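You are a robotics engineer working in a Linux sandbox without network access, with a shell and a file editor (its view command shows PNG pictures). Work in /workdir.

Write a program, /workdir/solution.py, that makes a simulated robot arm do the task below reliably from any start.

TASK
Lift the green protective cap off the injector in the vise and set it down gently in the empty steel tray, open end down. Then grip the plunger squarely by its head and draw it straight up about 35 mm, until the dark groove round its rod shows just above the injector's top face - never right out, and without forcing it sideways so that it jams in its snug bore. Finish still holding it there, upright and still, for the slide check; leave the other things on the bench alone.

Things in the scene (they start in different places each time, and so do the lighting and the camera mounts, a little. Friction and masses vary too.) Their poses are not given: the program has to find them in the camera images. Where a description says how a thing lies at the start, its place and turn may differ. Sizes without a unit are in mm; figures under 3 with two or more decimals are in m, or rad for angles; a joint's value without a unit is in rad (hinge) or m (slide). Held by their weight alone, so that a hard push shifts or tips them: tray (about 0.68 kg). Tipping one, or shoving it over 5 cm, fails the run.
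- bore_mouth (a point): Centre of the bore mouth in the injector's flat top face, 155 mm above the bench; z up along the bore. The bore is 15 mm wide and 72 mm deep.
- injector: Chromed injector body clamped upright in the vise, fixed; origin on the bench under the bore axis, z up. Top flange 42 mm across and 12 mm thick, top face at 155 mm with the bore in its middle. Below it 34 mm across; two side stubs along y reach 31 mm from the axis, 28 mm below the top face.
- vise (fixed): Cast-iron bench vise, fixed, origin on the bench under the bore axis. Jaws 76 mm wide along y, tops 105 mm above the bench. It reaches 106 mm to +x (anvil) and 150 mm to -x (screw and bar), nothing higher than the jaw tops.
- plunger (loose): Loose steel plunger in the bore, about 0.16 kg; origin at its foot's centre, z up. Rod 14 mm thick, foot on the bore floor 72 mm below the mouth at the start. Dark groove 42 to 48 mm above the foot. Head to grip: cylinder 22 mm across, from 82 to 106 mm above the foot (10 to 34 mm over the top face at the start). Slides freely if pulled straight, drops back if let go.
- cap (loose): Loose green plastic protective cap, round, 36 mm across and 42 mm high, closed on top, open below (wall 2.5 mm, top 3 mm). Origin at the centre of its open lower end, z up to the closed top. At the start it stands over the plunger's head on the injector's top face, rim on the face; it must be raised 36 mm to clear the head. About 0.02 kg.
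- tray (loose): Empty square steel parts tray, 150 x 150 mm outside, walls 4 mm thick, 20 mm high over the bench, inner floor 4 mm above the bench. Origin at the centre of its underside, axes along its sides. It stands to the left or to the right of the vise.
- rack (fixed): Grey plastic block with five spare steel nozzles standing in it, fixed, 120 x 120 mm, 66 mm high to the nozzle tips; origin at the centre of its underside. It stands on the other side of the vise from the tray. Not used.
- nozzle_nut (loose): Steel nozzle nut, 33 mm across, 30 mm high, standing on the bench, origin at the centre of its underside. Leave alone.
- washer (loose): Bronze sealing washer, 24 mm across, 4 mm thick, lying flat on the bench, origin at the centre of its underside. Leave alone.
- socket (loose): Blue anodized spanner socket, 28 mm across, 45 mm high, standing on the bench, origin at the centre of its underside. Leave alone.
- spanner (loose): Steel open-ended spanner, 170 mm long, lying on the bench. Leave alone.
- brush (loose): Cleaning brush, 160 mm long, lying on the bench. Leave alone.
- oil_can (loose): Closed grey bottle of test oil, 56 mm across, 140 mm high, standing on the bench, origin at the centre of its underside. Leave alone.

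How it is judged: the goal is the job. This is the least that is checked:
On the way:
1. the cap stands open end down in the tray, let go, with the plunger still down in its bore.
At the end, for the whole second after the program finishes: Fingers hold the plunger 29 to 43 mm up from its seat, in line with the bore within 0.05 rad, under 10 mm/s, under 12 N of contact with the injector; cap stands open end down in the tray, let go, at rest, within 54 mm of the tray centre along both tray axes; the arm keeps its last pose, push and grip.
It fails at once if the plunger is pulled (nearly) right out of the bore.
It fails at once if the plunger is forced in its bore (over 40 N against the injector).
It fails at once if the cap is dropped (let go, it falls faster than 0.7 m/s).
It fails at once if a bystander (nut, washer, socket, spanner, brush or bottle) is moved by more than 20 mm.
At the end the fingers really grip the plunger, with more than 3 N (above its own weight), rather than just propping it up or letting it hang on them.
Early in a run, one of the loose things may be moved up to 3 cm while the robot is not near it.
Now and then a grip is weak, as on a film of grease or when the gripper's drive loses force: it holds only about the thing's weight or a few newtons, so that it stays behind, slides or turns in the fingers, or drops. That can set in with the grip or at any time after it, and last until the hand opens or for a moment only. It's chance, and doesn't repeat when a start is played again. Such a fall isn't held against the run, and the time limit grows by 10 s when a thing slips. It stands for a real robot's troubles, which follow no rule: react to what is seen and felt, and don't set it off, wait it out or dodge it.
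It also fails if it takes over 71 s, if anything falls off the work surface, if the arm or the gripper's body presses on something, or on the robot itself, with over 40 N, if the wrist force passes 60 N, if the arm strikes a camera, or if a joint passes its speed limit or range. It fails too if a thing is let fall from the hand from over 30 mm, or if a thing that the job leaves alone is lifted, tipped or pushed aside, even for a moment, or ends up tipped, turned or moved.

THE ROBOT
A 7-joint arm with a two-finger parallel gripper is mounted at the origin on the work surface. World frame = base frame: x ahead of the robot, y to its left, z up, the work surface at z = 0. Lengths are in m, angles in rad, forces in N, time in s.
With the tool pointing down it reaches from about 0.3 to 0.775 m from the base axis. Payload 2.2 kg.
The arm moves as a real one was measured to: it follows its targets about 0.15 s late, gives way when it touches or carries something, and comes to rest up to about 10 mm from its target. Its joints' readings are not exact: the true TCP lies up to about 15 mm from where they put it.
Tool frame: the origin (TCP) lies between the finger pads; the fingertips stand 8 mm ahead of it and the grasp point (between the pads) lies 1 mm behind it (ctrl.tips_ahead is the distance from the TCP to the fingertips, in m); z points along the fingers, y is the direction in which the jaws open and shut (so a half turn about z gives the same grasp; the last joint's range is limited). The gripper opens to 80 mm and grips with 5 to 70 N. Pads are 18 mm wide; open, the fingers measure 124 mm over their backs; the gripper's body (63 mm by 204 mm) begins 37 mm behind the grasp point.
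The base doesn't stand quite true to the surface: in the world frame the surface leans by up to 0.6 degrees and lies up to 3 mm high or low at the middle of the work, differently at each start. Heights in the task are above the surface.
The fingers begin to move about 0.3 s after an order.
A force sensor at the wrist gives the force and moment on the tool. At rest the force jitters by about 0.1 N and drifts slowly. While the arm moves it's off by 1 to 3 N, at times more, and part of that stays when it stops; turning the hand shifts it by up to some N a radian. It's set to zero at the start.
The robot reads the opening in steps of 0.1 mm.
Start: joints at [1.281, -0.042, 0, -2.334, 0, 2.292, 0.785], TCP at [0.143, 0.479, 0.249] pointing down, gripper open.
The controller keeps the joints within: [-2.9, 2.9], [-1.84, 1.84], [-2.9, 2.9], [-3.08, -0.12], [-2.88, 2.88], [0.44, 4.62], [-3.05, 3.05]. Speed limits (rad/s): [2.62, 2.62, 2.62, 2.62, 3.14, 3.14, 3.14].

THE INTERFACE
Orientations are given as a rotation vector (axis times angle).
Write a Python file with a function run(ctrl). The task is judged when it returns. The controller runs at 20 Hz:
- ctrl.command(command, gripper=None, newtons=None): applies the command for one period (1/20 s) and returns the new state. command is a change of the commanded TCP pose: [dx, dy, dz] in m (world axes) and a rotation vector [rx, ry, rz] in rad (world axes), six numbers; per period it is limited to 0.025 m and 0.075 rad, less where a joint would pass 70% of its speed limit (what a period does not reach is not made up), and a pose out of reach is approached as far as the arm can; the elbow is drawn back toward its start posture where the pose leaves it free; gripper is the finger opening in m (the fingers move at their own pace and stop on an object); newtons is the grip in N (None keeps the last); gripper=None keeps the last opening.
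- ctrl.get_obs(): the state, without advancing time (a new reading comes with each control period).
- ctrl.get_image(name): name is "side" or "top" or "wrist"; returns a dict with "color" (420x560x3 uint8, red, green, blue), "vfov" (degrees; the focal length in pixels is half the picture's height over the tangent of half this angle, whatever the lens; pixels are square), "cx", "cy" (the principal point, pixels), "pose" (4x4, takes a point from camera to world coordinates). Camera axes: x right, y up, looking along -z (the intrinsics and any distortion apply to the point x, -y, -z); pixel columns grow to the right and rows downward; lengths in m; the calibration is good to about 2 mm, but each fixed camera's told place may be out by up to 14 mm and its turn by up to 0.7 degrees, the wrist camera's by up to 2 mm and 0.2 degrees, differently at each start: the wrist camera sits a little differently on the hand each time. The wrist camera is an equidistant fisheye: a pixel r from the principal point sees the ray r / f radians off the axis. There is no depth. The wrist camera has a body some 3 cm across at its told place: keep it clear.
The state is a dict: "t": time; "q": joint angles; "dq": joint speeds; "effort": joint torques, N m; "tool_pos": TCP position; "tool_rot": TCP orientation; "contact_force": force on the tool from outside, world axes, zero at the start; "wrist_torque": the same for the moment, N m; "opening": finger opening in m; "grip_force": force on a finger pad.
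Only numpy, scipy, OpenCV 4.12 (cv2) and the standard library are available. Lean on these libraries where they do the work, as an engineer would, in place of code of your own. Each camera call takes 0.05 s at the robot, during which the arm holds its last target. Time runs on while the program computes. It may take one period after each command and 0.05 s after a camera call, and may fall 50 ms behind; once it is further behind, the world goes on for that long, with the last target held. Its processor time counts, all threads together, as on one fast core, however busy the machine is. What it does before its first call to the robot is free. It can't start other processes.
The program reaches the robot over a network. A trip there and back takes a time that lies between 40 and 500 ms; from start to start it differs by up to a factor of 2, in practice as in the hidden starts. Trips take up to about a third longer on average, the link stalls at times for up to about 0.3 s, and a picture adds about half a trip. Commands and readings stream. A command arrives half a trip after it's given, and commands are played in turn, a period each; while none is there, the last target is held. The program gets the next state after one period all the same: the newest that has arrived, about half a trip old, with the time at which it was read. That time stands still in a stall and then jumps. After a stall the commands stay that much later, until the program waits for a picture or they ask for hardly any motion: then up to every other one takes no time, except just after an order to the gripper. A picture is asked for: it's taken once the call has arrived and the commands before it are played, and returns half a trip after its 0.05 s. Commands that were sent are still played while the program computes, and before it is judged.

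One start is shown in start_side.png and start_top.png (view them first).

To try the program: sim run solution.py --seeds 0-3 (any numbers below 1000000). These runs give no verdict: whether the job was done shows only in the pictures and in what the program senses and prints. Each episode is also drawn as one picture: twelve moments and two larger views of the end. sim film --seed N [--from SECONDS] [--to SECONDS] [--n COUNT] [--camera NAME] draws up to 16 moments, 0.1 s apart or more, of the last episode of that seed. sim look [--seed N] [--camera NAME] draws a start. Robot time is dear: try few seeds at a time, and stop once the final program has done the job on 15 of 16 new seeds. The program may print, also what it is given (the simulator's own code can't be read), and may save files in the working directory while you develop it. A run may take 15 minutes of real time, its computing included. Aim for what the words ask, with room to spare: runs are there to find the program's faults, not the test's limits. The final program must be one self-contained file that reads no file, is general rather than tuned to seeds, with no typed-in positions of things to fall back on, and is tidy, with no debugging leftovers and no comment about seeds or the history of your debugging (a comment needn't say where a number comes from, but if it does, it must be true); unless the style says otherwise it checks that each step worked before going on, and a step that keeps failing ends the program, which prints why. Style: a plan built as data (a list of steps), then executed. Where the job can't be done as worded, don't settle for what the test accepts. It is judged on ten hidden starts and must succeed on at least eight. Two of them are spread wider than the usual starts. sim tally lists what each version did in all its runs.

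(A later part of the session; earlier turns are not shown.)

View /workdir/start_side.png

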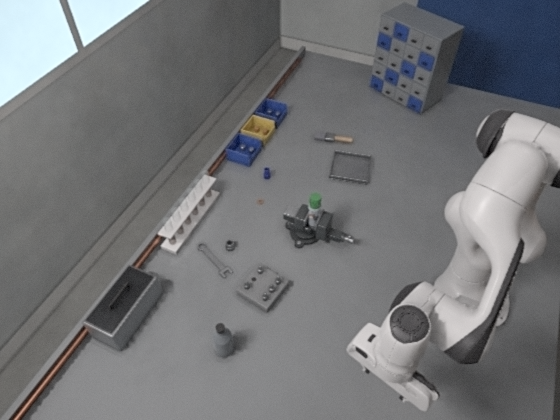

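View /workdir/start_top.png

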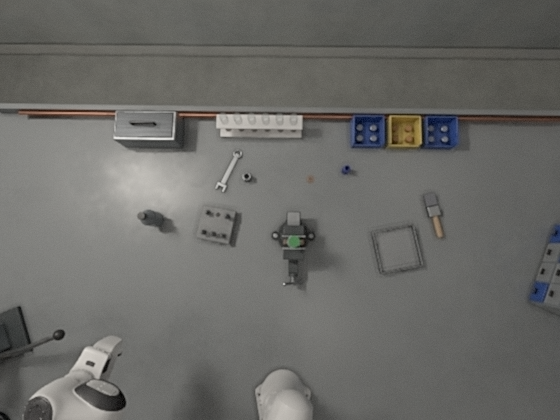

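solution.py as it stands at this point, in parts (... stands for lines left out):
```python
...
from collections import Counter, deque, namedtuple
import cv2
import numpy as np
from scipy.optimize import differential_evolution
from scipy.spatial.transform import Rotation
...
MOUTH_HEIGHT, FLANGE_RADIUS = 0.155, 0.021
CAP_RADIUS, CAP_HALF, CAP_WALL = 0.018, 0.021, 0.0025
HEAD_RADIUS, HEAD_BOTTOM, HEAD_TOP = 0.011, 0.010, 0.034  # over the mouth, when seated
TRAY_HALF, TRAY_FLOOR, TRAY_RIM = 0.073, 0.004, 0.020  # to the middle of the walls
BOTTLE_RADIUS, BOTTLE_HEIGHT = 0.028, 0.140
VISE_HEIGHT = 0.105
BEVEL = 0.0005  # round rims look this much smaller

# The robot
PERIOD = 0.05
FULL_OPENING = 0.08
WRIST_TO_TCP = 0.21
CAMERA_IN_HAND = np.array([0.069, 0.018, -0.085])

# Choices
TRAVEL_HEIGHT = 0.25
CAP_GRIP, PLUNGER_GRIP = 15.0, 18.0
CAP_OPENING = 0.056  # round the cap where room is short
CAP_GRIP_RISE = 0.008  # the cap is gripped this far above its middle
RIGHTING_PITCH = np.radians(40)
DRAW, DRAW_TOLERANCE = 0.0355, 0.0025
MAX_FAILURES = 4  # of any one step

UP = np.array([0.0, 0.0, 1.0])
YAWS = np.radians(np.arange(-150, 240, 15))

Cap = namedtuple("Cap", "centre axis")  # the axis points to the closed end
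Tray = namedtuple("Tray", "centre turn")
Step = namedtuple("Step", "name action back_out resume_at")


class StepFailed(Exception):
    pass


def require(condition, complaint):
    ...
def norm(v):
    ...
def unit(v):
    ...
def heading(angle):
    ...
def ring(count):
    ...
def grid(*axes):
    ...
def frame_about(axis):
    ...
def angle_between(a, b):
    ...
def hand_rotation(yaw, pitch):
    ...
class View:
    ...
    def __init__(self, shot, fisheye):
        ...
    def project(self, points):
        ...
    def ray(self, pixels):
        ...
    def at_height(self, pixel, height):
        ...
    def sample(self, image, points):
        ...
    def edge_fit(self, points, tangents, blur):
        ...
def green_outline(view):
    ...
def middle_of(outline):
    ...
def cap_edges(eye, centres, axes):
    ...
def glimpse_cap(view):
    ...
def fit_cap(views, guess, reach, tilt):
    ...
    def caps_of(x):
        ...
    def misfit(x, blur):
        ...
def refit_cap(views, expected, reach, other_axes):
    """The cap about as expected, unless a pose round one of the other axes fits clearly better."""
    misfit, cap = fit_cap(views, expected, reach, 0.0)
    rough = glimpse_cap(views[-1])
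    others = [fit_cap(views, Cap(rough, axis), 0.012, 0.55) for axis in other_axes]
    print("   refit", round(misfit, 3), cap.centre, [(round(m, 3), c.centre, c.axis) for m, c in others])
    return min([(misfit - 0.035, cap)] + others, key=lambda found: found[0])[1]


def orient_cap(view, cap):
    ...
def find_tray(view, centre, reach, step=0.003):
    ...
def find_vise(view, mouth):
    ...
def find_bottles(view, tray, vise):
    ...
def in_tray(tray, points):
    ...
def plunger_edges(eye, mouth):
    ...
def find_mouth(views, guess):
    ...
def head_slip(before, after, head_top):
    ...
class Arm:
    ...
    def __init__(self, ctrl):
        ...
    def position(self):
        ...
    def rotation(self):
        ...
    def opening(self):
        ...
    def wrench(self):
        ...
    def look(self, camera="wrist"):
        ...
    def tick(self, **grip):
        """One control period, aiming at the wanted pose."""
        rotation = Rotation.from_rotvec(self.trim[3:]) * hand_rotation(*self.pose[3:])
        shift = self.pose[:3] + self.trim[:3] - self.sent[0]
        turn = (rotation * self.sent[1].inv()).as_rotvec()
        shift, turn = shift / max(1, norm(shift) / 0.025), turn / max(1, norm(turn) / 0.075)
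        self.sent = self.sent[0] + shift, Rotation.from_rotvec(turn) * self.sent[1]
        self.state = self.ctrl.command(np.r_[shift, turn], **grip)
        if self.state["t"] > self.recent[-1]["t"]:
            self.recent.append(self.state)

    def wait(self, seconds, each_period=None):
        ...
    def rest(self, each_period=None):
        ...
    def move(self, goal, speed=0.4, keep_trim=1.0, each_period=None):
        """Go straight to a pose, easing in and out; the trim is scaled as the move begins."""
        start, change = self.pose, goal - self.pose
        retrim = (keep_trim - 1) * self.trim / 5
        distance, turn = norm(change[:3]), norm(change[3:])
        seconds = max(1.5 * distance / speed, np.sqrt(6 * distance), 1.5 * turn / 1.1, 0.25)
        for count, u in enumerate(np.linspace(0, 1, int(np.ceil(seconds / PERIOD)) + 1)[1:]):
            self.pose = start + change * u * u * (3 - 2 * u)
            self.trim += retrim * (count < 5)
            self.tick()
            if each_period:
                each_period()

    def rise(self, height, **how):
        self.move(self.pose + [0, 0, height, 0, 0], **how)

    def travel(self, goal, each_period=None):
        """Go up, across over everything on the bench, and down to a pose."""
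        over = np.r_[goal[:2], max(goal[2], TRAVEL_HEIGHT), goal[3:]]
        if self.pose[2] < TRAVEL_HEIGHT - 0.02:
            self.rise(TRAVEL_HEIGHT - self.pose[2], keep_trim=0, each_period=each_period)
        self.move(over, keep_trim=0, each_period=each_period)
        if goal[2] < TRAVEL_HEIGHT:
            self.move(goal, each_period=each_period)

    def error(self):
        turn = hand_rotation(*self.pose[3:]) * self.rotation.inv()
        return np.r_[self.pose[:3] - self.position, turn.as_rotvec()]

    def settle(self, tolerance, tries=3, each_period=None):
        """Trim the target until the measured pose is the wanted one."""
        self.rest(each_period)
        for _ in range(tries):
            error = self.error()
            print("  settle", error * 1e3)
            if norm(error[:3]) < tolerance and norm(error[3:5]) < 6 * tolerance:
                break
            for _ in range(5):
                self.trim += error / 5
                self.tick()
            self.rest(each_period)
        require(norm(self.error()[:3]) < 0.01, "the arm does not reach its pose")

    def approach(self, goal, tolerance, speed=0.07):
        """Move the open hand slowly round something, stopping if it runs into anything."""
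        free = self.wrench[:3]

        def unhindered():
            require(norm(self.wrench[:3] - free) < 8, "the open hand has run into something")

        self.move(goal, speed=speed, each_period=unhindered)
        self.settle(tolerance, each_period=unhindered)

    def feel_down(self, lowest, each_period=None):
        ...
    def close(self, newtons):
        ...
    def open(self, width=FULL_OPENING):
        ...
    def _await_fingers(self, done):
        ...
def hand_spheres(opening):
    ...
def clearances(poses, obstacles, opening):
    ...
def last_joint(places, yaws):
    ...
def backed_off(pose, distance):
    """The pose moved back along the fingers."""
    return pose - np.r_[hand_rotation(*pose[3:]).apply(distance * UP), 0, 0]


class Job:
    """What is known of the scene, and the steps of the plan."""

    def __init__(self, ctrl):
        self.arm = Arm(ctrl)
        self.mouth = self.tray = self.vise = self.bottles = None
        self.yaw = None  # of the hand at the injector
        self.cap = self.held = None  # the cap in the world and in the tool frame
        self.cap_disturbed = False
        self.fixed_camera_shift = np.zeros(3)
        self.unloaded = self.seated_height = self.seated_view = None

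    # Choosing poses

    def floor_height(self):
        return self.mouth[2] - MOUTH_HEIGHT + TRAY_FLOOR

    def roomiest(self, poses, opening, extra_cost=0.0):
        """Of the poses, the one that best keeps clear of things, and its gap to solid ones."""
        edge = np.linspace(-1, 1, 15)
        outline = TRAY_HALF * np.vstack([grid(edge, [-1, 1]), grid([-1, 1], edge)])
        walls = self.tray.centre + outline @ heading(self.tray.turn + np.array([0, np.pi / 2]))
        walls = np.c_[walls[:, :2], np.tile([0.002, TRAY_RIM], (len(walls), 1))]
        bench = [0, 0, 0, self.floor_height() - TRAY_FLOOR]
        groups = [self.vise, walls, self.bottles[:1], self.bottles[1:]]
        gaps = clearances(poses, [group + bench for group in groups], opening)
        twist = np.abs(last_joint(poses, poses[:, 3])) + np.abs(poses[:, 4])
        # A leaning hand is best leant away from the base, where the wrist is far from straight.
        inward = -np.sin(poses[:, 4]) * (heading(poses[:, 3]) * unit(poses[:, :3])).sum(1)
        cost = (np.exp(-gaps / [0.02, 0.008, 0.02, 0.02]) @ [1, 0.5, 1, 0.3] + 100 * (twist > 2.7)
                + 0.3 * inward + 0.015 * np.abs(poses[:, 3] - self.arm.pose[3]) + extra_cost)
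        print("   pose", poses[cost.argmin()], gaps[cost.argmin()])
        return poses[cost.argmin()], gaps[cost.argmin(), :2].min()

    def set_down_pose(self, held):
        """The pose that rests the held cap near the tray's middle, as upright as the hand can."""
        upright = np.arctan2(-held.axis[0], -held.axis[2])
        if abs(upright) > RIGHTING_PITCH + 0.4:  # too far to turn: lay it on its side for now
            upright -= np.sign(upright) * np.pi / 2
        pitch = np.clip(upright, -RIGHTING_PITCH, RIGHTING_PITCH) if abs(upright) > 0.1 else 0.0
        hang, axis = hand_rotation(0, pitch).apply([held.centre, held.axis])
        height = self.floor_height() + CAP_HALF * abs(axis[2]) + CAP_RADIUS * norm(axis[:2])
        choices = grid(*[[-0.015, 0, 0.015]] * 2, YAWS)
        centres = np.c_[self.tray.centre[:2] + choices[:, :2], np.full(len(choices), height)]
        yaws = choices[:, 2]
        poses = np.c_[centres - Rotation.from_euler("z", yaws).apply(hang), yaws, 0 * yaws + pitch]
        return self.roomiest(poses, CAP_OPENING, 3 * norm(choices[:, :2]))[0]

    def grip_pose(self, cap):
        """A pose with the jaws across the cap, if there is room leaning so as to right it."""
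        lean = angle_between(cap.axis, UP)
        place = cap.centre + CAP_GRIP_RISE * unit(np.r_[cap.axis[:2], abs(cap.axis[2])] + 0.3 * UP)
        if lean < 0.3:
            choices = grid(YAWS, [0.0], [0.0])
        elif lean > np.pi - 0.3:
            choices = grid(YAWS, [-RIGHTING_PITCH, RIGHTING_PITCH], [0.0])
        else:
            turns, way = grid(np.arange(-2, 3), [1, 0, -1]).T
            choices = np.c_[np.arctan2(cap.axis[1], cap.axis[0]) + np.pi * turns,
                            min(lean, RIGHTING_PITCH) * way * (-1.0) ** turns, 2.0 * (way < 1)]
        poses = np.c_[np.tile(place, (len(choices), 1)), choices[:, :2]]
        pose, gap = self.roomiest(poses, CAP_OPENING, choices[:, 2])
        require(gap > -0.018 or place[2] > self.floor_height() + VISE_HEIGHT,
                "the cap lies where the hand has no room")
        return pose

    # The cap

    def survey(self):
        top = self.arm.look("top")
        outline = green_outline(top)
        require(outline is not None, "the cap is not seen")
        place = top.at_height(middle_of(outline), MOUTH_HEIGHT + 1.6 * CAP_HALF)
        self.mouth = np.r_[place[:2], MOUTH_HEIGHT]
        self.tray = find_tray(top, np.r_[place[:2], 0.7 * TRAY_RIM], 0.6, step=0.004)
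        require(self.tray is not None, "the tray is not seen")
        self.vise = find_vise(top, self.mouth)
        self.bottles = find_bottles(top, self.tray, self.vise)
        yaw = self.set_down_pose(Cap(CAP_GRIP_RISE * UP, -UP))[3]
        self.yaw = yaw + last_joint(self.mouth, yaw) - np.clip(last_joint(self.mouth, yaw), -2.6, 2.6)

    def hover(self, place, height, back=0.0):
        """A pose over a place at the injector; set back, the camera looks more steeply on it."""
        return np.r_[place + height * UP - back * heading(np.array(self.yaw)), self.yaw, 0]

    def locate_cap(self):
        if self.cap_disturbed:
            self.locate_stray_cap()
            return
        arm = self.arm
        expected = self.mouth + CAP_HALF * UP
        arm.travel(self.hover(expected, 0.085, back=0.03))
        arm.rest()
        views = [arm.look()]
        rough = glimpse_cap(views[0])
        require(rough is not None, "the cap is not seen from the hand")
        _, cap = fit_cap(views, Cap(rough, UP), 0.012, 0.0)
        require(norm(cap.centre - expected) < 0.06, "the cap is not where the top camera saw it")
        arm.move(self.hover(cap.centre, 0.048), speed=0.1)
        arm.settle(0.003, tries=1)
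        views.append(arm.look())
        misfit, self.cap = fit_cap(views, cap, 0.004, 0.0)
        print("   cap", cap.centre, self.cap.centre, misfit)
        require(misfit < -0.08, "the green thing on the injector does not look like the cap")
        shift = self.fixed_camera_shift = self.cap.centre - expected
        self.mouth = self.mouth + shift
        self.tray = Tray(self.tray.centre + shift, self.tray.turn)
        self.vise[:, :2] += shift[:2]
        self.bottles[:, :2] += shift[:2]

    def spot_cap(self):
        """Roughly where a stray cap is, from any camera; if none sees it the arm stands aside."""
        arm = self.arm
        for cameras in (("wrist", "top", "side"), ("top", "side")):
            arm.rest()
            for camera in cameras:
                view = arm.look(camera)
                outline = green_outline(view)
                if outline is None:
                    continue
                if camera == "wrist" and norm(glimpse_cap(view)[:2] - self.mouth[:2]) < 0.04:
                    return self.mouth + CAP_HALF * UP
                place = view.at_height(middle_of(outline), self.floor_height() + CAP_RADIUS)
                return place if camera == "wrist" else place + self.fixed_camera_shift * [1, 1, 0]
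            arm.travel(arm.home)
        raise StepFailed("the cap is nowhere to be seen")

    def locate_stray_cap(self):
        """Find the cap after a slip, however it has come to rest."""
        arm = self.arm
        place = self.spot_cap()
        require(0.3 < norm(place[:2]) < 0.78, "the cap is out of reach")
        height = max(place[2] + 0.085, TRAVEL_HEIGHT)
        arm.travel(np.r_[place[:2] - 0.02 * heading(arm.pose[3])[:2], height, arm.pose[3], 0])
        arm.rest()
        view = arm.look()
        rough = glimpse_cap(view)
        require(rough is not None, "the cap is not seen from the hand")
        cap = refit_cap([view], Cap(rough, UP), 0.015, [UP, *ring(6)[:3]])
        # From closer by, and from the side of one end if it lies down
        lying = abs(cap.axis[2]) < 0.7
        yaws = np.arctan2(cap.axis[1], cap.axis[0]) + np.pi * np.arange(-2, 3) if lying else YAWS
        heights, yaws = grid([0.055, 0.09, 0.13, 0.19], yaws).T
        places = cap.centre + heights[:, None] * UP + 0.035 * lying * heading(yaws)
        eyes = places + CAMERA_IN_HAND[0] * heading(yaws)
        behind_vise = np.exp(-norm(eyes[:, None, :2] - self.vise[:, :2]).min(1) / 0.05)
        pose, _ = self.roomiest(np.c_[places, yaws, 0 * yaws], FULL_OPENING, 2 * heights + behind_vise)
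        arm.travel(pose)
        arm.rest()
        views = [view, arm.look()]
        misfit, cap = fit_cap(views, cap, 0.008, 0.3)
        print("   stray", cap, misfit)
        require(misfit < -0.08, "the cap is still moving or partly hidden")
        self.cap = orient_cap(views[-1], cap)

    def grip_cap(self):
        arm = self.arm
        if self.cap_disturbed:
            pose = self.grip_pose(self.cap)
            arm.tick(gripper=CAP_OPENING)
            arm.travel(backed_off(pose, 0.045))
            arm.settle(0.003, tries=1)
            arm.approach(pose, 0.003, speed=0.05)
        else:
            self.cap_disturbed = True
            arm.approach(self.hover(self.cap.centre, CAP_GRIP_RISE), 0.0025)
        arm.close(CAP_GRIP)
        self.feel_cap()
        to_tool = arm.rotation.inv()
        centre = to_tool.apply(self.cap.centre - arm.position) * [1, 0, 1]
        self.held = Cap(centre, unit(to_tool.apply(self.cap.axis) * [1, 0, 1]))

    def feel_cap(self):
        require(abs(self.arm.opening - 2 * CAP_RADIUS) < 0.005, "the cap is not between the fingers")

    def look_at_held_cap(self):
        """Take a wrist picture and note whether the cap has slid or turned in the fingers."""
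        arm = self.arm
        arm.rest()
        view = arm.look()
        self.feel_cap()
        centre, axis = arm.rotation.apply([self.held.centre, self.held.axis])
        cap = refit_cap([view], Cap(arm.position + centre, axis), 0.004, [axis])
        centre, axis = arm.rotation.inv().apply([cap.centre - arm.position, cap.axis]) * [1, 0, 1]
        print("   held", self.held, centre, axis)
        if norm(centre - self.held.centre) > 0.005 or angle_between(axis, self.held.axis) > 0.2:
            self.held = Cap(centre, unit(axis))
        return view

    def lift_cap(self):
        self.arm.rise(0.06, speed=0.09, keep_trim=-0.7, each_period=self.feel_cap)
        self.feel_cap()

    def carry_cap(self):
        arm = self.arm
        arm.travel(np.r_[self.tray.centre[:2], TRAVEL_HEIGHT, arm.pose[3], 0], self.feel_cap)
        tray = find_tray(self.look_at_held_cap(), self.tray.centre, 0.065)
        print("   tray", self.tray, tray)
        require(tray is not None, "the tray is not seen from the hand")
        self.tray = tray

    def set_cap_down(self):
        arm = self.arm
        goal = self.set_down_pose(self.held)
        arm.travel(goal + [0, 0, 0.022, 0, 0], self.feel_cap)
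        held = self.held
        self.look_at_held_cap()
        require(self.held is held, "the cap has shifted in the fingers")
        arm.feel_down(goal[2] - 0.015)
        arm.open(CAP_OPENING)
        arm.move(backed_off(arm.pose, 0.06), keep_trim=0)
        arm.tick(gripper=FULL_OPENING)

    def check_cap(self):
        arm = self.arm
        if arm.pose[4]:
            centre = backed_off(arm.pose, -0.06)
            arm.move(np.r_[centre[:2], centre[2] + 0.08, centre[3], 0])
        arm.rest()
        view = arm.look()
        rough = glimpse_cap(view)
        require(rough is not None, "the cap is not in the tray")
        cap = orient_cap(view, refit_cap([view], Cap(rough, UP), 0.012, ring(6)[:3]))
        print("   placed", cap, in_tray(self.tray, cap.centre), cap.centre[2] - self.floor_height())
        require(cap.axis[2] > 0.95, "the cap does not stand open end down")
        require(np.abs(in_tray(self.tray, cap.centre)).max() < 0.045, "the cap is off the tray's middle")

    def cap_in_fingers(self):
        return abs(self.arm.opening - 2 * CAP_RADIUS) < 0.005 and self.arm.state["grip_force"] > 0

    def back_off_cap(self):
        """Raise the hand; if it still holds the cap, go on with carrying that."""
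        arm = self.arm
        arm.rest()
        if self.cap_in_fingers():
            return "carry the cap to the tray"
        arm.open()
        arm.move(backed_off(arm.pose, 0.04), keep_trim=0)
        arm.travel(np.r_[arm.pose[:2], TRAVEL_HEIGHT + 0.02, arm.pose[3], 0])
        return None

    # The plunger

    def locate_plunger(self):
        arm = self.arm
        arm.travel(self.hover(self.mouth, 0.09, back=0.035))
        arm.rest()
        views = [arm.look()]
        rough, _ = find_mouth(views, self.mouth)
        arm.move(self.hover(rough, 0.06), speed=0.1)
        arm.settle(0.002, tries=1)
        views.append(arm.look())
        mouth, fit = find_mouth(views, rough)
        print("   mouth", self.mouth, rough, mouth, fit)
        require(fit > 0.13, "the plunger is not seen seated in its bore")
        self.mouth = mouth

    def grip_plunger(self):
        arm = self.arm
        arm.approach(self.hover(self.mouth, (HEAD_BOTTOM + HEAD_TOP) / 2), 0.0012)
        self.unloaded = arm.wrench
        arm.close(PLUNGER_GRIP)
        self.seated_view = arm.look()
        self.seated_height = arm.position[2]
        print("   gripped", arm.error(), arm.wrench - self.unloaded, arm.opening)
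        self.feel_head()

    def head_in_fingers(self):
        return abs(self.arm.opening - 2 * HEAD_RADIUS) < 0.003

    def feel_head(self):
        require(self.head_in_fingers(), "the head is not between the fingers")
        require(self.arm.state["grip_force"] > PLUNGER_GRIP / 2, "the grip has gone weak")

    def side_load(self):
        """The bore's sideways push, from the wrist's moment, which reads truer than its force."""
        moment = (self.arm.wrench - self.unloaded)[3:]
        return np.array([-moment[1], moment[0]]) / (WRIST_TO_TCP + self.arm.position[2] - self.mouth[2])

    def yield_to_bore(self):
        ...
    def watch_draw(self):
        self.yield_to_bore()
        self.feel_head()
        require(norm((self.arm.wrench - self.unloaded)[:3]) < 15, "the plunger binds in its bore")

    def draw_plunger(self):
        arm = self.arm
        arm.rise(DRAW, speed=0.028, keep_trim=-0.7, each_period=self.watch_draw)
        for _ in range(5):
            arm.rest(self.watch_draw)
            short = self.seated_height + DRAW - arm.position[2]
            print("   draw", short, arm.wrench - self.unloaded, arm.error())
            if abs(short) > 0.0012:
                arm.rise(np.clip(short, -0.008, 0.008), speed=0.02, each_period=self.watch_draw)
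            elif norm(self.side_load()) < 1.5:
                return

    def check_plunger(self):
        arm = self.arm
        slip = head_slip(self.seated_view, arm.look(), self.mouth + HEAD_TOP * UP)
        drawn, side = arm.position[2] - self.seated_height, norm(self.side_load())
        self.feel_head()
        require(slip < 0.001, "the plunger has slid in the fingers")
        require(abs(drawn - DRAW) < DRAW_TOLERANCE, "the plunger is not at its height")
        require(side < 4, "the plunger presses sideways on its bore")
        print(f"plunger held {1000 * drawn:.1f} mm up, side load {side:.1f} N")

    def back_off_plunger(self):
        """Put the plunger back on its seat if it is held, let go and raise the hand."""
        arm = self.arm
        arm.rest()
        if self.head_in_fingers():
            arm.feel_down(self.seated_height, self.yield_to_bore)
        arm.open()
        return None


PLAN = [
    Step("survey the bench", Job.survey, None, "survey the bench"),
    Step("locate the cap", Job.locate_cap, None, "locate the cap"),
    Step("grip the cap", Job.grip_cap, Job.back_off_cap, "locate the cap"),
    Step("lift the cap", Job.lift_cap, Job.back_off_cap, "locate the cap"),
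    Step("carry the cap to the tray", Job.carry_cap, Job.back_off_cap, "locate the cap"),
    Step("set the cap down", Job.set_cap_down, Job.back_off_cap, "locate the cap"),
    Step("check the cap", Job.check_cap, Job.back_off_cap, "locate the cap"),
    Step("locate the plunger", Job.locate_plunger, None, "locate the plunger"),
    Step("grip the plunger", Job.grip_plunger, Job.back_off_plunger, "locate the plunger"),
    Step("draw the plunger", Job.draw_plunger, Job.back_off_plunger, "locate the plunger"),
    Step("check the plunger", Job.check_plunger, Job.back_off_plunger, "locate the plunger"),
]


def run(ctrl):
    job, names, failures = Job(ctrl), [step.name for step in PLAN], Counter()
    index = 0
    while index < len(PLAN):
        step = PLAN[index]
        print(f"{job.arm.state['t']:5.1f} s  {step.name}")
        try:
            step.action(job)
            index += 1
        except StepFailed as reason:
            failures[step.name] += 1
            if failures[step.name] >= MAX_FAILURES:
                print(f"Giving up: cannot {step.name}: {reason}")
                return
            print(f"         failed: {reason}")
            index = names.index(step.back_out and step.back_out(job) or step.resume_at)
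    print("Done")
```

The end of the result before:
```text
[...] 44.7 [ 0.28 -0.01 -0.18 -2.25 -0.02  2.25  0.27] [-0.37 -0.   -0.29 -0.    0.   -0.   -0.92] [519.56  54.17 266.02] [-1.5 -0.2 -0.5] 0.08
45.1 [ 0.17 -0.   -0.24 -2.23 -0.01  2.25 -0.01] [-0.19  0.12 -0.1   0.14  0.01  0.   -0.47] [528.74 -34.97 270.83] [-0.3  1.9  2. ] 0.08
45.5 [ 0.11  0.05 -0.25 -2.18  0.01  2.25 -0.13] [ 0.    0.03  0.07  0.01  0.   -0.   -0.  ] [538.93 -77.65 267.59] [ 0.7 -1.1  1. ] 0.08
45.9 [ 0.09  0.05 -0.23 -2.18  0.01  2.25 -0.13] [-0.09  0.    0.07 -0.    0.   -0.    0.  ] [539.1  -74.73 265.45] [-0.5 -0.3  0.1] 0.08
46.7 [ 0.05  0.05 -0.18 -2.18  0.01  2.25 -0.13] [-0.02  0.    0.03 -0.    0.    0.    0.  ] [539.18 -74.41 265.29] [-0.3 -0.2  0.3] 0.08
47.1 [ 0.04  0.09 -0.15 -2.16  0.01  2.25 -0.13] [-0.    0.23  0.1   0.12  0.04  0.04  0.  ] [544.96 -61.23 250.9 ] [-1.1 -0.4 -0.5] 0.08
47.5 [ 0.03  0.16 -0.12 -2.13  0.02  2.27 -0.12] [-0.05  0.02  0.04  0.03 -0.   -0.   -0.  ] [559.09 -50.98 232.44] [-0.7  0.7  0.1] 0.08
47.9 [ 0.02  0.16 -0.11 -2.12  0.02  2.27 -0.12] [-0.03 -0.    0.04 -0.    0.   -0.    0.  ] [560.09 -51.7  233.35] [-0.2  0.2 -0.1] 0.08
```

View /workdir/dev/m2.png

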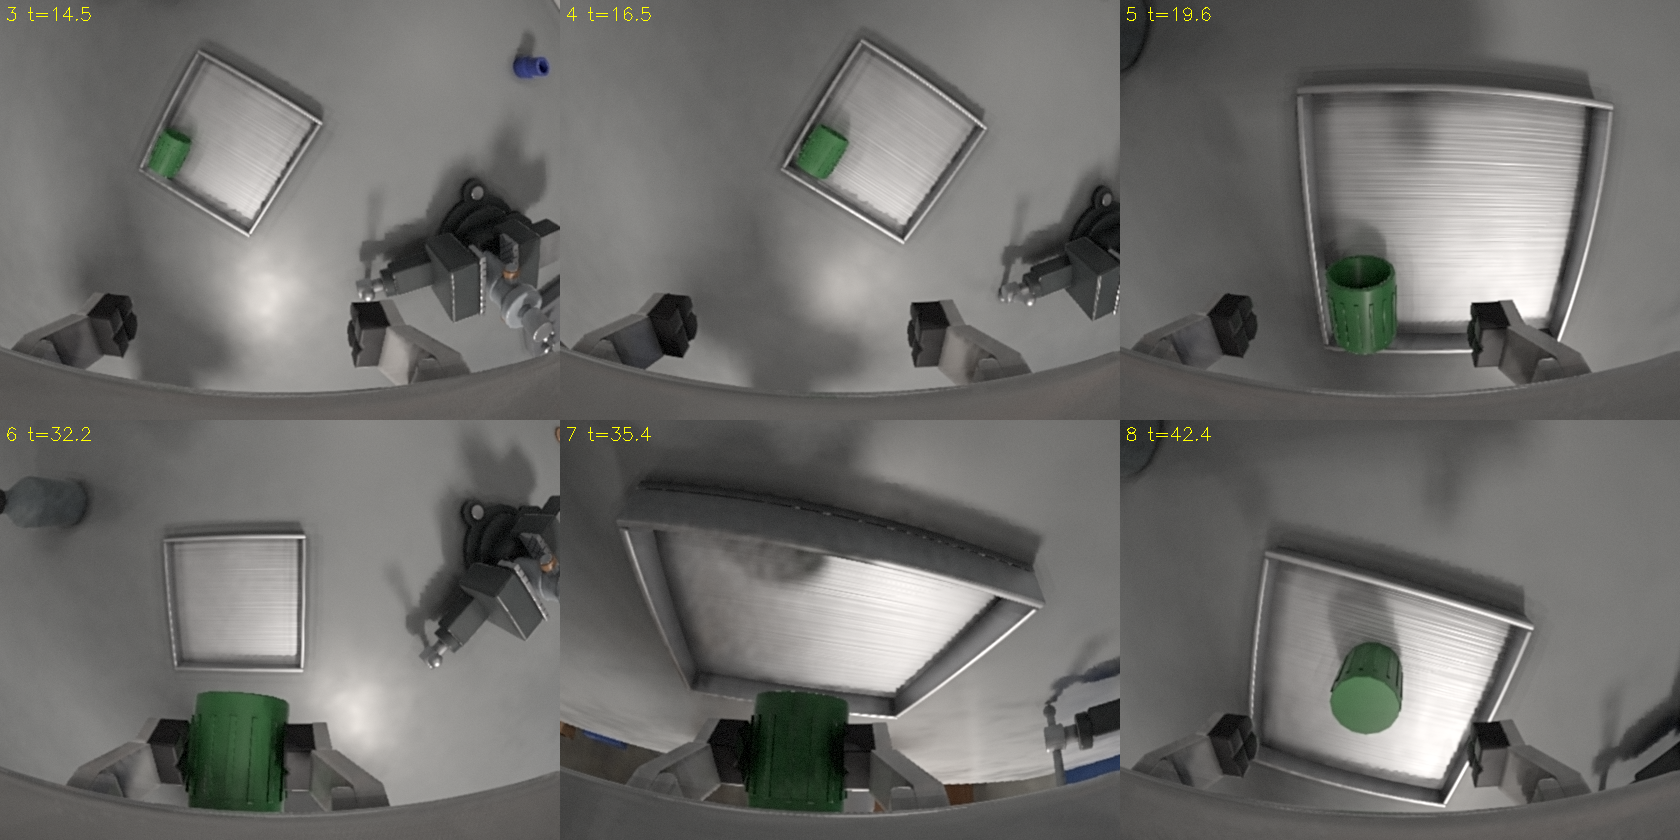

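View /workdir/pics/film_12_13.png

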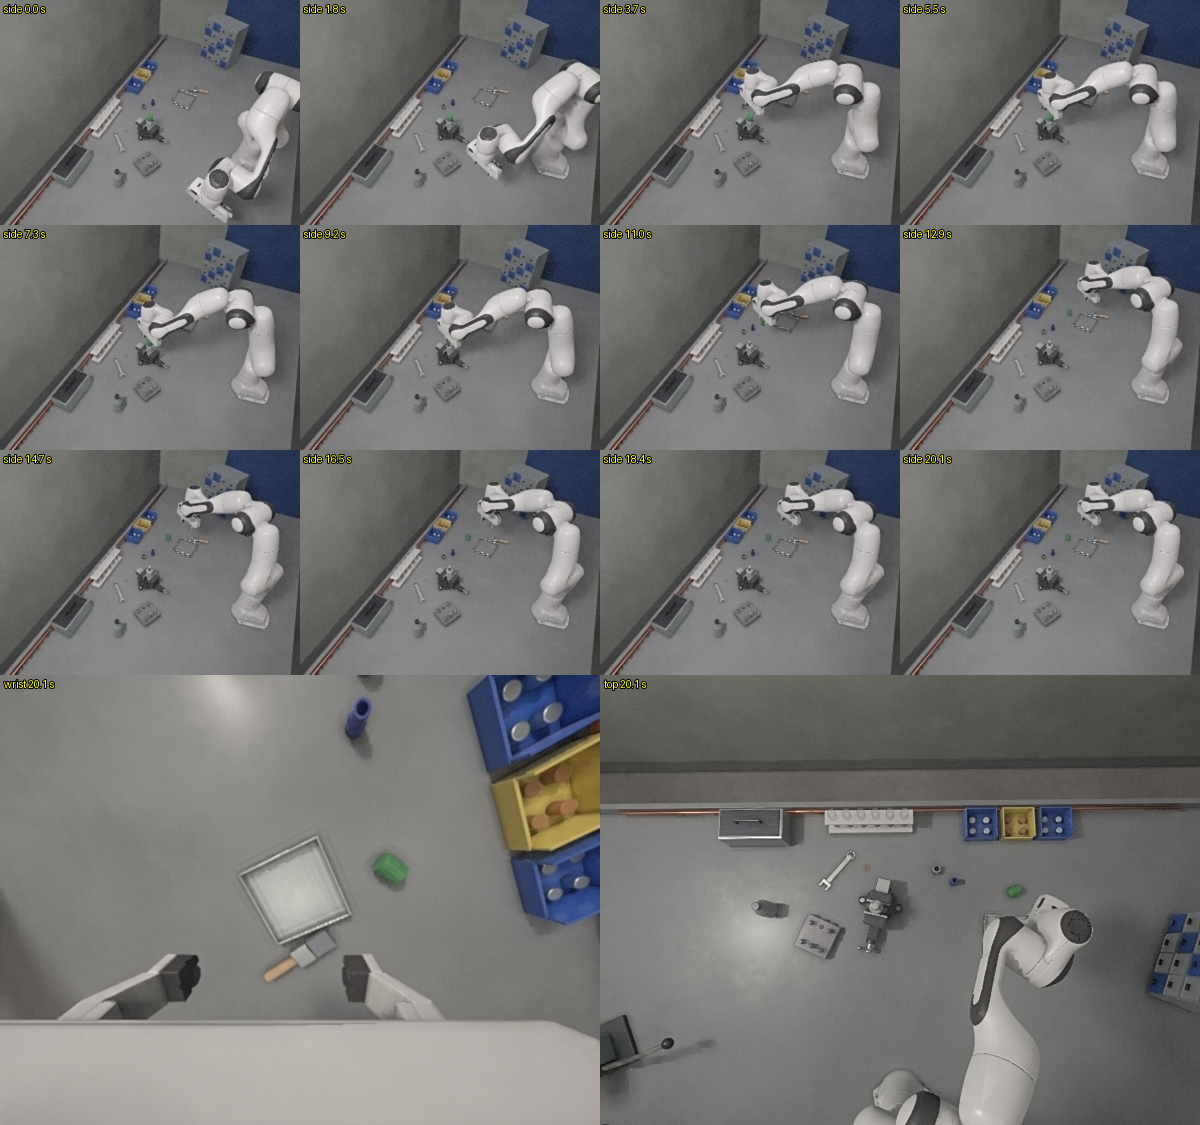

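```bash
cd /workdir && python3 - <<'E'
s=open('solution.py').read()
def sub(a,b,new):
    global s
    i=s.index(a); j=s.index(b,i) if b else len(s); s=s[:i]+new+s[j:]
def rep(a,b):
    global s
    assert a in s,a
    s=s.replace(a,b)
rep("CAMERA_IN_HAND = ","REACH = 0.775\nFRICTION_BAND = np.array([0.005] * 3 + [0.025] * 3)  # most that joint friction holds back\nCAMERA_IN_HAND = ")
rep('"name action back_out resume_at")','"name action back_out resume_at skip_if", defaults=[None] * 3)')
sub("    def travel(","    def error(",'''    def travel(self, goal, each_period=None):
        """Go up, across over everything on the bench and down to a pose, and stop there."""
        leaning = self.pose[4] or goal[4]
        how = dict(speed=0.25 if leaning else 0.4, each_period=each_period)
        if self.pose[2] < TRAVEL_HEIGHT - 0.02:
            self.rise(TRAVEL_HEIGHT - self.pose[2], keep_trim=0, **how)
        self.move(np.r_[goal[:2], max(goal[2], TRAVEL_HEIGHT), goal[3:]], keep_trim=0, **how)
        if goal[2] < TRAVEL_HEIGHT:
            if leaning:
                self.settle(0.012, each_period=each_period)
            self.move(goal, **how)
        self.settle(0.012, each_period=each_period)

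''')
rep("turn = norm(change[:3]), norm(change[3:])","turn = norm(change[:3]), norm(change[3:] * [1, 1.6])")
sub("    def settle(","    def approach(",'''    def settle(self, tolerance, tries=3, each_period=None):
        """Trim the target until the measured pose is the wanted one."""
        self.rest(each_period)
        for _ in range(tries):
            error = self.error()
            print("  settle", error * 1e3)
            if norm(error[:3]) < tolerance and norm(error[3:] * [1, 1, 0.3]) < 6 * tolerance:
                break
            periods = max(5, int(norm(error[:3]) / 0.004), int(norm(error[3:]) / 0.02))
            for _ in range(periods):
                self.trim += error / periods
                self.tick()
            # What friction cannot explain is motion that the controller dropped at a limit.
            lost = self.trim - np.clip(self.trim, -FRICTION_BAND, FRICTION_BAND)
            self.trim -= lost
            self.sent = self.target()
            self.rest(each_period)
        require(norm(self.error()[:3]) < 0.015, "the arm does not reach its pose")

''')
rep('''            lost = self.trim - np.clip(self.trim, -FRICTION_BAND, FRICTION_BAND)
            self.trim -= lost
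''','''            self.trim = np.clip(self.trim, -FRICTION_BAND, FRICTION_BAND)
''')
sub("    def tick(","        shift, turn = shift /",'''    def target(self):
        return (self.pose[:3] + self.trim[:3],
                Rotation.from_rotvec(self.trim[3:]) * hand_rotation(*self.pose[3:]))

    def tick(self, **grip):
        """One control period, aiming at the wanted pose."""
        position, rotation = self.target()
        shift, turn = position - self.sent[0], (rotation * self.sent[1].inv()).as_rotvec()
''')
rep("fit_cap(views, expected, reach, 0.0)","fit_cap(views, expected, reach, 0.1)")
sub("    def locate_cap(","        arm = self.arm\n        expected",'''    def locate_cap(self):
        if self.cap_disturbed:
            self.locate_stray_cap()
        else:
            self.locate_seated_cap()

    def locate_seated_cap(self):
''')
rep("back=0.03))\n        arm.rest()\n","back=0.03))\n")
rep("back=0.035))\n        arm.rest()\n","back=0.035))\n")
rep('''            arm.rest()
            for camera''','''            for camera''')
sub("        require(0.3 < norm(place","        rough = glimpse_cap(view)",'''        radius = norm(place[:2])
        require(0.28 < radius < REACH + 0.04, "the cap is out of reach")
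        over = place[:2] * min(1, (REACH - 0.06) / radius) - 0.02 * heading(arm.pose[3])[:2]
        arm.travel(np.r_[over, max(place[2] + 0.085, TRAVEL_HEIGHT), arm.pose[3], 0])
        view = arm.look()
''')
rep("        # From closer by","""        if norm((cap.centre - self.tray.centre)[:2]) < 0.12:
            self.tray = find_tray(view, self.tray.centre, 0.05) or self.tray
        # From closer by""")
rep("        arm.travel(pose)\n        arm.rest()\n","        arm.travel(pose)\n")
rep("        self.cap = orient_cap(views[-1], cap)\n",'''        if norm(cap.centre - self.mouth - CAP_HALF * UP) < 0.02:  # still over the plunger's head
            self.cap = Cap(cap.centre, cap.axis * np.sign(cap.axis[2]))
        else:
            self.cap, self.cap_fell = orient_cap(views[-1], cap), True
''')
rep("        self.cap_disturbed = False\n","        self.cap_disturbed = self.cap_fell = False\n")
rep('''            arm.approach(pose, 0.003, speed=0.05)''','''            # The readings' error changes with the arm's posture, so look again from here.
            _, cap = fit_cap([arm.look()], self.cap, 0.01, 0.1)
            print("   relook", cap.centre - self.cap.centre)
            pose[:3] += cap.centre - self.cap.centre
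            self.cap = cap
            arm.move(backed_off(pose, 0.035), speed=0.1)
            arm.approach(pose, 0.003, speed=0.05)''')
rep("            arm.settle(0.003, tries=1)\n            # The r","            # The r")
rep("        arm.rest()\n        view = arm.look()\n        self.feel_cap()","        view = arm.look()\n        self.feel_cap()")
sub("        self.arm.rise(0.06, speed=0.09","    def carry_cap",'''        arm = self.arm
        arm.move(backed_off(arm.pose, 0.07), speed=0.1, keep_trim=-0.7, each_period=self.feel_cap)

''')
rep("[0, 0, 0.022, 0, 0]","[0, 0, 0.019, 0, 0]")
sub("    def check_cap(","    # The plunger",'''    def check_cap(self):
        arm = self.arm
        if arm.pose[4]:
            at_cap = backed_off(arm.pose, -0.06)
            arm.move(np.r_[at_cap[:3] + 0.08 * UP, at_cap[3], 0])
        arm.settle(0.012)
        view = arm.look()
        rough = glimpse_cap(view)
        require(rough is not None, "the cap is not in the tray")
        cap = refit_cap([view], Cap(rough, UP), 0.012, ring(6)[:3])
        print("   placed", cap, in_tray(self.tray, cap.centre), cap.centre[2] - self.floor_height(), orient_cap(view, cap).axis)
        if self.cap_fell:
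            cap = orient_cap(view, cap)
        require(cap.axis[2] > 0.95, "the cap does not stand open end down")
        require(np.abs(in_tray(self.tray, cap.centre)).max() < 0.045, "the cap is near the tray's wall")

    def back_off_cap(self):
        """Unless the cap is still held, open the hand and raise it."""
        arm = self.arm
        if self.cap_in_fingers():
            return
        arm.tick(gripper=CAP_OPENING)
        arm.move(backed_off(arm.pose, 0.04), keep_trim=0)
        arm.tick(gripper=FULL_OPENING)
        arm.travel(np.r_[arm.pose[:2], TRAVEL_HEIGHT + 0.02, arm.pose[3], 0])

''')
rep('''    def feel_cap(self):
        require(abs(self.arm.opening - 2 * CAP_RADIUS) < 0.005, "the''','''    def cap_in_fingers(self):
        return abs(self.arm.opening - 2 * CAP_RADIUS) < 0.005

    def feel_cap(self):
        require(self.cap_in_fingers(), "the''')
rep('''"the plunger binds in its bore")
''','''"the plunger binds in its bore")
        require(self.drawn() < DRAW + 0.008, "the plunger is drawn too far")
''')
rep("    def side_load(self):","    def drawn(self):\n        return self.arm.position[2] - self.seated_height\n\n    def side_load(self):")
rep("short = self.seated_height + DRAW - arm.position[2]","short = DRAW - self.drawn()")
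rep("drawn, side = arm.position[2] - self.seated_height,","drawn, side = self.drawn(),")
rep("np.clip(short, -0.008, 0.008)","np.clip(short, -0.01, 0.01)")
sub("        arm.open()\n        return None",None,'''        arm.open()


WITH_CAP = dict(back_out=Job.back_off_cap, resume_at="locate the cap")
WITH_PLUNGER = dict(back_out=Job.back_off_plunger, resume_at="locate the plunger")

PLAN = [
    Step("survey the bench", Job.survey),
    Step("locate the cap", Job.locate_cap, skip_if=Job.cap_in_fingers),
    Step("grip the cap", Job.grip_cap, skip_if=Job.cap_in_fingers, **WITH_CAP),
    Step("lift the cap", Job.lift_cap, **WITH_CAP),
    Step("carry the cap to the tray", Job.carry_cap, **WITH_CAP),
    Step("set the cap down", Job.set_cap_down, **WITH_CAP),
    Step("check the cap", Job.check_cap, **WITH_CAP),
    Step("locate the plunger", Job.locate_plunger),
    Step("grip the plunger", Job.grip_plunger, **WITH_PLUNGER),
    Step("draw the plunger", Job.draw_plunger, **WITH_PLUNGER),
    Step("check the plunger", Job.check_plunger, **WITH_PLUNGER),
]


def run(ctrl):
    job, names, failures = Job(ctrl), [step.name for step in PLAN], Counter()
    index, back_out = 0, None
    while index < len(PLAN):
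        step = PLAN[index]
        try:
            if back_out:
                back_out(job)
            if not (step.skip_if and step.skip_if(job)):
                print(f"{job.arm.state['t']:5.1f} s  {step.name}")
                step.action(job)
            index, back_out = index + 1, None
        except StepFailed as reason:
            failures[step.name] += 1
            if failures[step.name] >= MAX_FAILURES:
                print(f"Giving up: cannot {step.name}: {reason}")
                return
            print(f"         failed: {reason}")
            index, back_out = names.index(step.resume_at or step.name), step.back_out
    print("Done")
''')
rep('''        if self.cap_in_fingers():
            return
        arm.tick(gripper=CAP_OPENING)
''','''        if self.cap_in_fingers():
            return
        if arm.opening < 2 * CAP_RADIUS:
            arm.open(CAP_OPENING)
''')
open('solution.py','w').write(s)
E
cat > dev/inj.py <<'E'

# cap left behind on the first lift; plunger let slide for a moment on the first draw
_lift=Job.lift_cap; _w=Job.watch_draw; _st={'a':0,'b':0}
def _l(self):
    if not _st['a']:
        _st['a']=1; print('INJECT cap'); self.arm.tick(gripper=0.0375); self.arm.wait(0.5)
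        self.arm.rise(0.04,speed=0.1); self.arm.tick(gripper=0.0)
    _lift(self)
def _wd(self):
    if not _st['b'] and self.drawn()>0.002:
        _st['b']=1; print('INJECT plunger'); self.arm.tick(gripper=0.0225); self.arm.tick(); self.arm.tick(gripper=0.0); self.arm.wait(0.7)
    _w(self)
Job.watch_draw=_wd
PLAN[3]=PLAN[3]._replace(action=_l)
E
cat > dev/go.sh <<'E'
sim run dev/r.py --seeds $1 | grep -v -E "settle|refit" | sed 's/np.float64//g; s/array//g' | cut -c1-220
E
cat solution.py dev/inj.py dev/rec.py > dev/r.py; sh dev/go.sh 14;  (cat solution.py; echo DROP_AT=0.02; cat dev/drop.py dev/rec.py) > dev/r.py; sh dev/go.sh 17,20
```

```text
seed 14: ran (40.78 s, 1.11 s of it while the program computed)
  peaks (forces smoothed over 0.04 s; joint_speed as a share of its limit): {'wrist_N': 8.67, 'joint_speed': 0.3}
  printed:
      0.0 s  survey the bench
       pose [0.4866 0.3059 0.033  0.7854 0.    ] [0.2591 0.0354 0.1    0.0927]
      0.2 s  locate the cap
       cap [ 0.6689 -0.0907  0.1838] [ 0.6688 -0.0905  0.1838] -0.22791419118596007
      8.1 s  grip the cap
     11.3 s  lift the cap
    INJECT cap
     13.6 s  carry the cap to the tray
       held Cap(centre=([-0.0013, -0.    ,  0.0071]), axis=([-0.0011, -0.    , -1.    ])) [-0.0017  0.      0.0168] [ 0.0247 -0.     -0.9995]
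       tray Tray(centre=([0.4908, 0.2835, 0.0218]), turn=(0.0)) Tray(centre=([0.5249, 0.3023, 0.0218]), turn=(0.05235987755982989))
     16.0 s  set the cap down
       pose [0.5263 0.3031 0.05   0.5236 0.    ] [0.2556 0.0328 0.0814 0.0561]
       held Cap(centre=([-0.0017,  0.    ,  0.0168]), axis=([ 0.0247, -0.    , -0.9997])) [-0.0021  0.      0.0179] [ 0.0171 -0.     -0.9995]
       touch 0.01355945126354599
     22.8 s  check the cap
       hollow 0.10515992466950061
       placed Cap(centre=([0.5202, 0.2973, 0.0295]), axis=([-0.0413,  0.0325,  0.9986])) [-0.0049 -0.0047] 0.017727768877400695 [-0.0413  0.0325  0.9986]
     23.8 s  locate the plunger
       mouth [ 0.6688 -0.0905  0.1628] [ 0.6698 -0.091   0.1642] [ 0.6693 -0.091   0.1621] 0.20707974637650015
     29.8 s  grip the plunger
       gripped [ 0.0006 -0.0016  0.0002  0.0006  0.0009 -0.0016] [-0.8556  0.6745  0.2744  0.0892  0.1365  0.0108] 0.021526999999999998
     34.8 s  draw the plunger
    INJECT plunger
       draw 0.009534837131834777 [-0.6894  0.287  -1.7608  0.0797  0.2183  0.0065] [-0.0014 -0.003   0.0097 -0.0062 -0.001  -0.0029]
       draw -0.0005849680466438259 [-0.3078 -0.2763 -1.8732  0.0113  0.0574  0.0104] [-0.0012 -0.003   0.0091 -0.0061  0.002  -0.0029]
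     39.2 s  check the plunger
       match 0.7548107504844666 (11, 45) 2232.8128043717807
    plunger held 36.1 mm up, side load 0.2 N
    Done
    tag 86953
seed 14 drawn, picture: /workdir/pics/film_13_14.png
1 run
seed 17: stopped at 91.01 s: out of time (91.01 s, 3.12 s of it while the program computed)
  peaks (forces smoothed over 0.04 s; joint_speed as a share of its limit): {'wrist_N': 2.41, 'joint_speed': 0.34}
  printed:
      0.0 s  survey the bench
       pose [0.3811 0.258  0.033  2.0944 0.    ] [0.1825 0.0329 0.1405 0.082 ]
      0.1 s  locate the cap
       cap [ 0.5641 -0.0274  0.1854] [ 0.5642 -0.0276  0.1849] -0.21654066901350938
      7.5 s  grip the cap
     10.0 s  lift the cap
             failed: the cap is not between the fingers
     13.3 s  locate the cap
       pose [ 0.5661 -0.0248  0.2809  1.5708  0.    ] [0.0767 0.3064 0.4254 0.4007]
       stray Cap(centre=([ 0.5672, -0.027 ,  0.1846]), axis=([-0.0542,  0.0117,  0.9985])) -0.22878161669887553
     16.3 s  grip the cap
       pose [ 0.5668 -0.0269  0.1925  0.2618  0.    ] [-0.004   0.2348  0.3662  0.3599]
       relook [-0.0001 -0.0008 -0.0018]
     22.5 s  lift the cap
     23.6 s  carry the cap to the tray
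    INJECT
             failed: the cap is not between the fingers
     26.7 s  lift the cap
             failed: the cap is not between the fingers
     28.3 s  locate the cap
       pose [0.4094 0.2525 0.0947 0.2618 0.    ] [0.1362 0.0592 0.1531 0.0957]
       stray Cap(centre=([0.4088, 0.2548, 0.0394]), axis=([ 0.0559, -0.056 ,  0.9969])) -0.2230392409191448
       hollow 0.23391868335421676
     32.6 s  grip the cap
       pose [0.4085 0.2551 0.0474 0.5236 0.6981] [0.1552 0.0223 0.0688 0.1069]
       relook [0.0322 0.0159 0.0052]
             failed: the cap is not between the fingers
     46.1 s  locate the cap
       pose [0.4093 0.2544 0.1039 0.2618 0.    ] [0.1401 0.0679 0.1521 0.096 ]
       stray Cap(centre=([0.4089, 0.2549, 0.0395]), axis=([0.0627, 0.0049, 0.998 ])) -0.23798489783598
       hollow 0.2508185768096826
     50.2 s  grip the cap
       pose [0.4085 0.2549 0.0475 0.5236 0.6981] [0.155  0.0226 0.0691 0.1069]
       relook [0.0322 0.0156 0.0053]
             failed: the cap is not between the fingers
     63.8 s  locate the cap
       pose [0.409  0.2539 0.1041 0.2618 0.    ] [0.1398 0.0676 0.1527 0.0956]
       stray Cap(centre=([0.4089, 0.2551, 0.0396]), axis=([ 0.0565, -0.0078,  0.9984])) -0.23401978325095857
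       hollow 0.23945446146771943
     68.0 s  grip the cap
       pose [0.4085 0.2552 0.0476 0.5236 0.6981] [0.1553 0.0192 0.0689 0.107 ]
       relook [0.0331 0.0162 0.0052]
             failed: the cap is not between the fingers
     81.5 s  locate the cap
       pose [0.4085 0.2541 0.1013 0.2618 0.    ] [0.1394 0.0656 0.1529 0.0951]
       stray Cap(centre=([0.4089, 0.2548, 0.0393]), axis=([0.0446, 0.0085, 0.999 ])) -0.226421487906439
       hollow 0.24133589329515748
     85.8 s  grip the cap
       pose [0.4087 0.2547 0.0473 0.2618 0.6981] [0.1421 0.0184 0.0959 0.1299]
    tag 51719
seed 20: ran (39.8 s, 2.28 s of it while the program computed)
  peaks (forces smoothed over 0.04 s; joint_speed as a share of its limit): {'wrist_N': 2.27, 'joint_speed': 0.42}
  printed:
      0.0 s  survey the bench
       pose [ 0.57   -0.3614  0.033   1.309   0.    ] [0.1712 0.0287 0.0477 0.0698]
      0.2 s  locate the cap
       cap [ 0.4946 -0.0487  0.1837] [ 0.4945 -0.0493  0.183 ] -0.21522639347288577
      8.1 s  grip the cap
     10.8 s  lift the cap
     11.8 s  carry the cap to the tray
    INJECT
             failed: the cap is not between the fingers
     15.0 s  lift the cap
             failed: the cap is not between the fingers
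     16.8 s  locate the cap
       pose [ 0.6803 -0.3784  0.1602  1.0472  0.    ] [0.2197 0.1252 0.1131 0.0847]
       stray Cap(centre=([ 0.6883, -0.379 ,  0.0976]), axis=([-0.4984,  0.128 ,  0.8574])) -0.043230598164184834
             failed: the cap is still moving or partly hidden
     21.2 s  locate the cap
       pose [ 0.684  -0.3821  0.1594  1.0472  0.    ] [0.2227 0.1244 0.1117 0.0853]
       stray Cap(centre=([ 0.6909, -0.3834,  0.0934]), axis=([-0.4376,  0.0987,  0.8937])) -0.04727495676994682
             failed: the cap is still moving or partly hidden
     26.8 s  locate the cap
       pose [ 0.6842 -0.3831  0.155   1.0472  0.    ] [0.2218 0.12   0.109  0.0828]
       stray Cap(centre=([ 0.6895, -0.3855,  0.0847]), axis=([-0.439 ,  0.0614,  0.8964])) -0.05274953333694772
             failed: the cap is still moving or partly hidden
     32.4 s  locate the cap
       pose [ 0.6857 -0.3828  0.1572  1.0472  0.    ] [0.2225 0.1223 0.111  0.0838]
       stray Cap(centre=([ 0.6901, -0.3847,  0.0838]), axis=([-0.516 ,  0.0947,  0.8513])) -0.06230502965316916
    Giving up: cannot locate the cap: the cap is still moving or partly hidden
    tag 95427
seed 17 drawn, picture: /workdir/pics/film_15_17.png
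seed 20 drawn, picture: /workdir/pics/film_15_20.png
2 run
```

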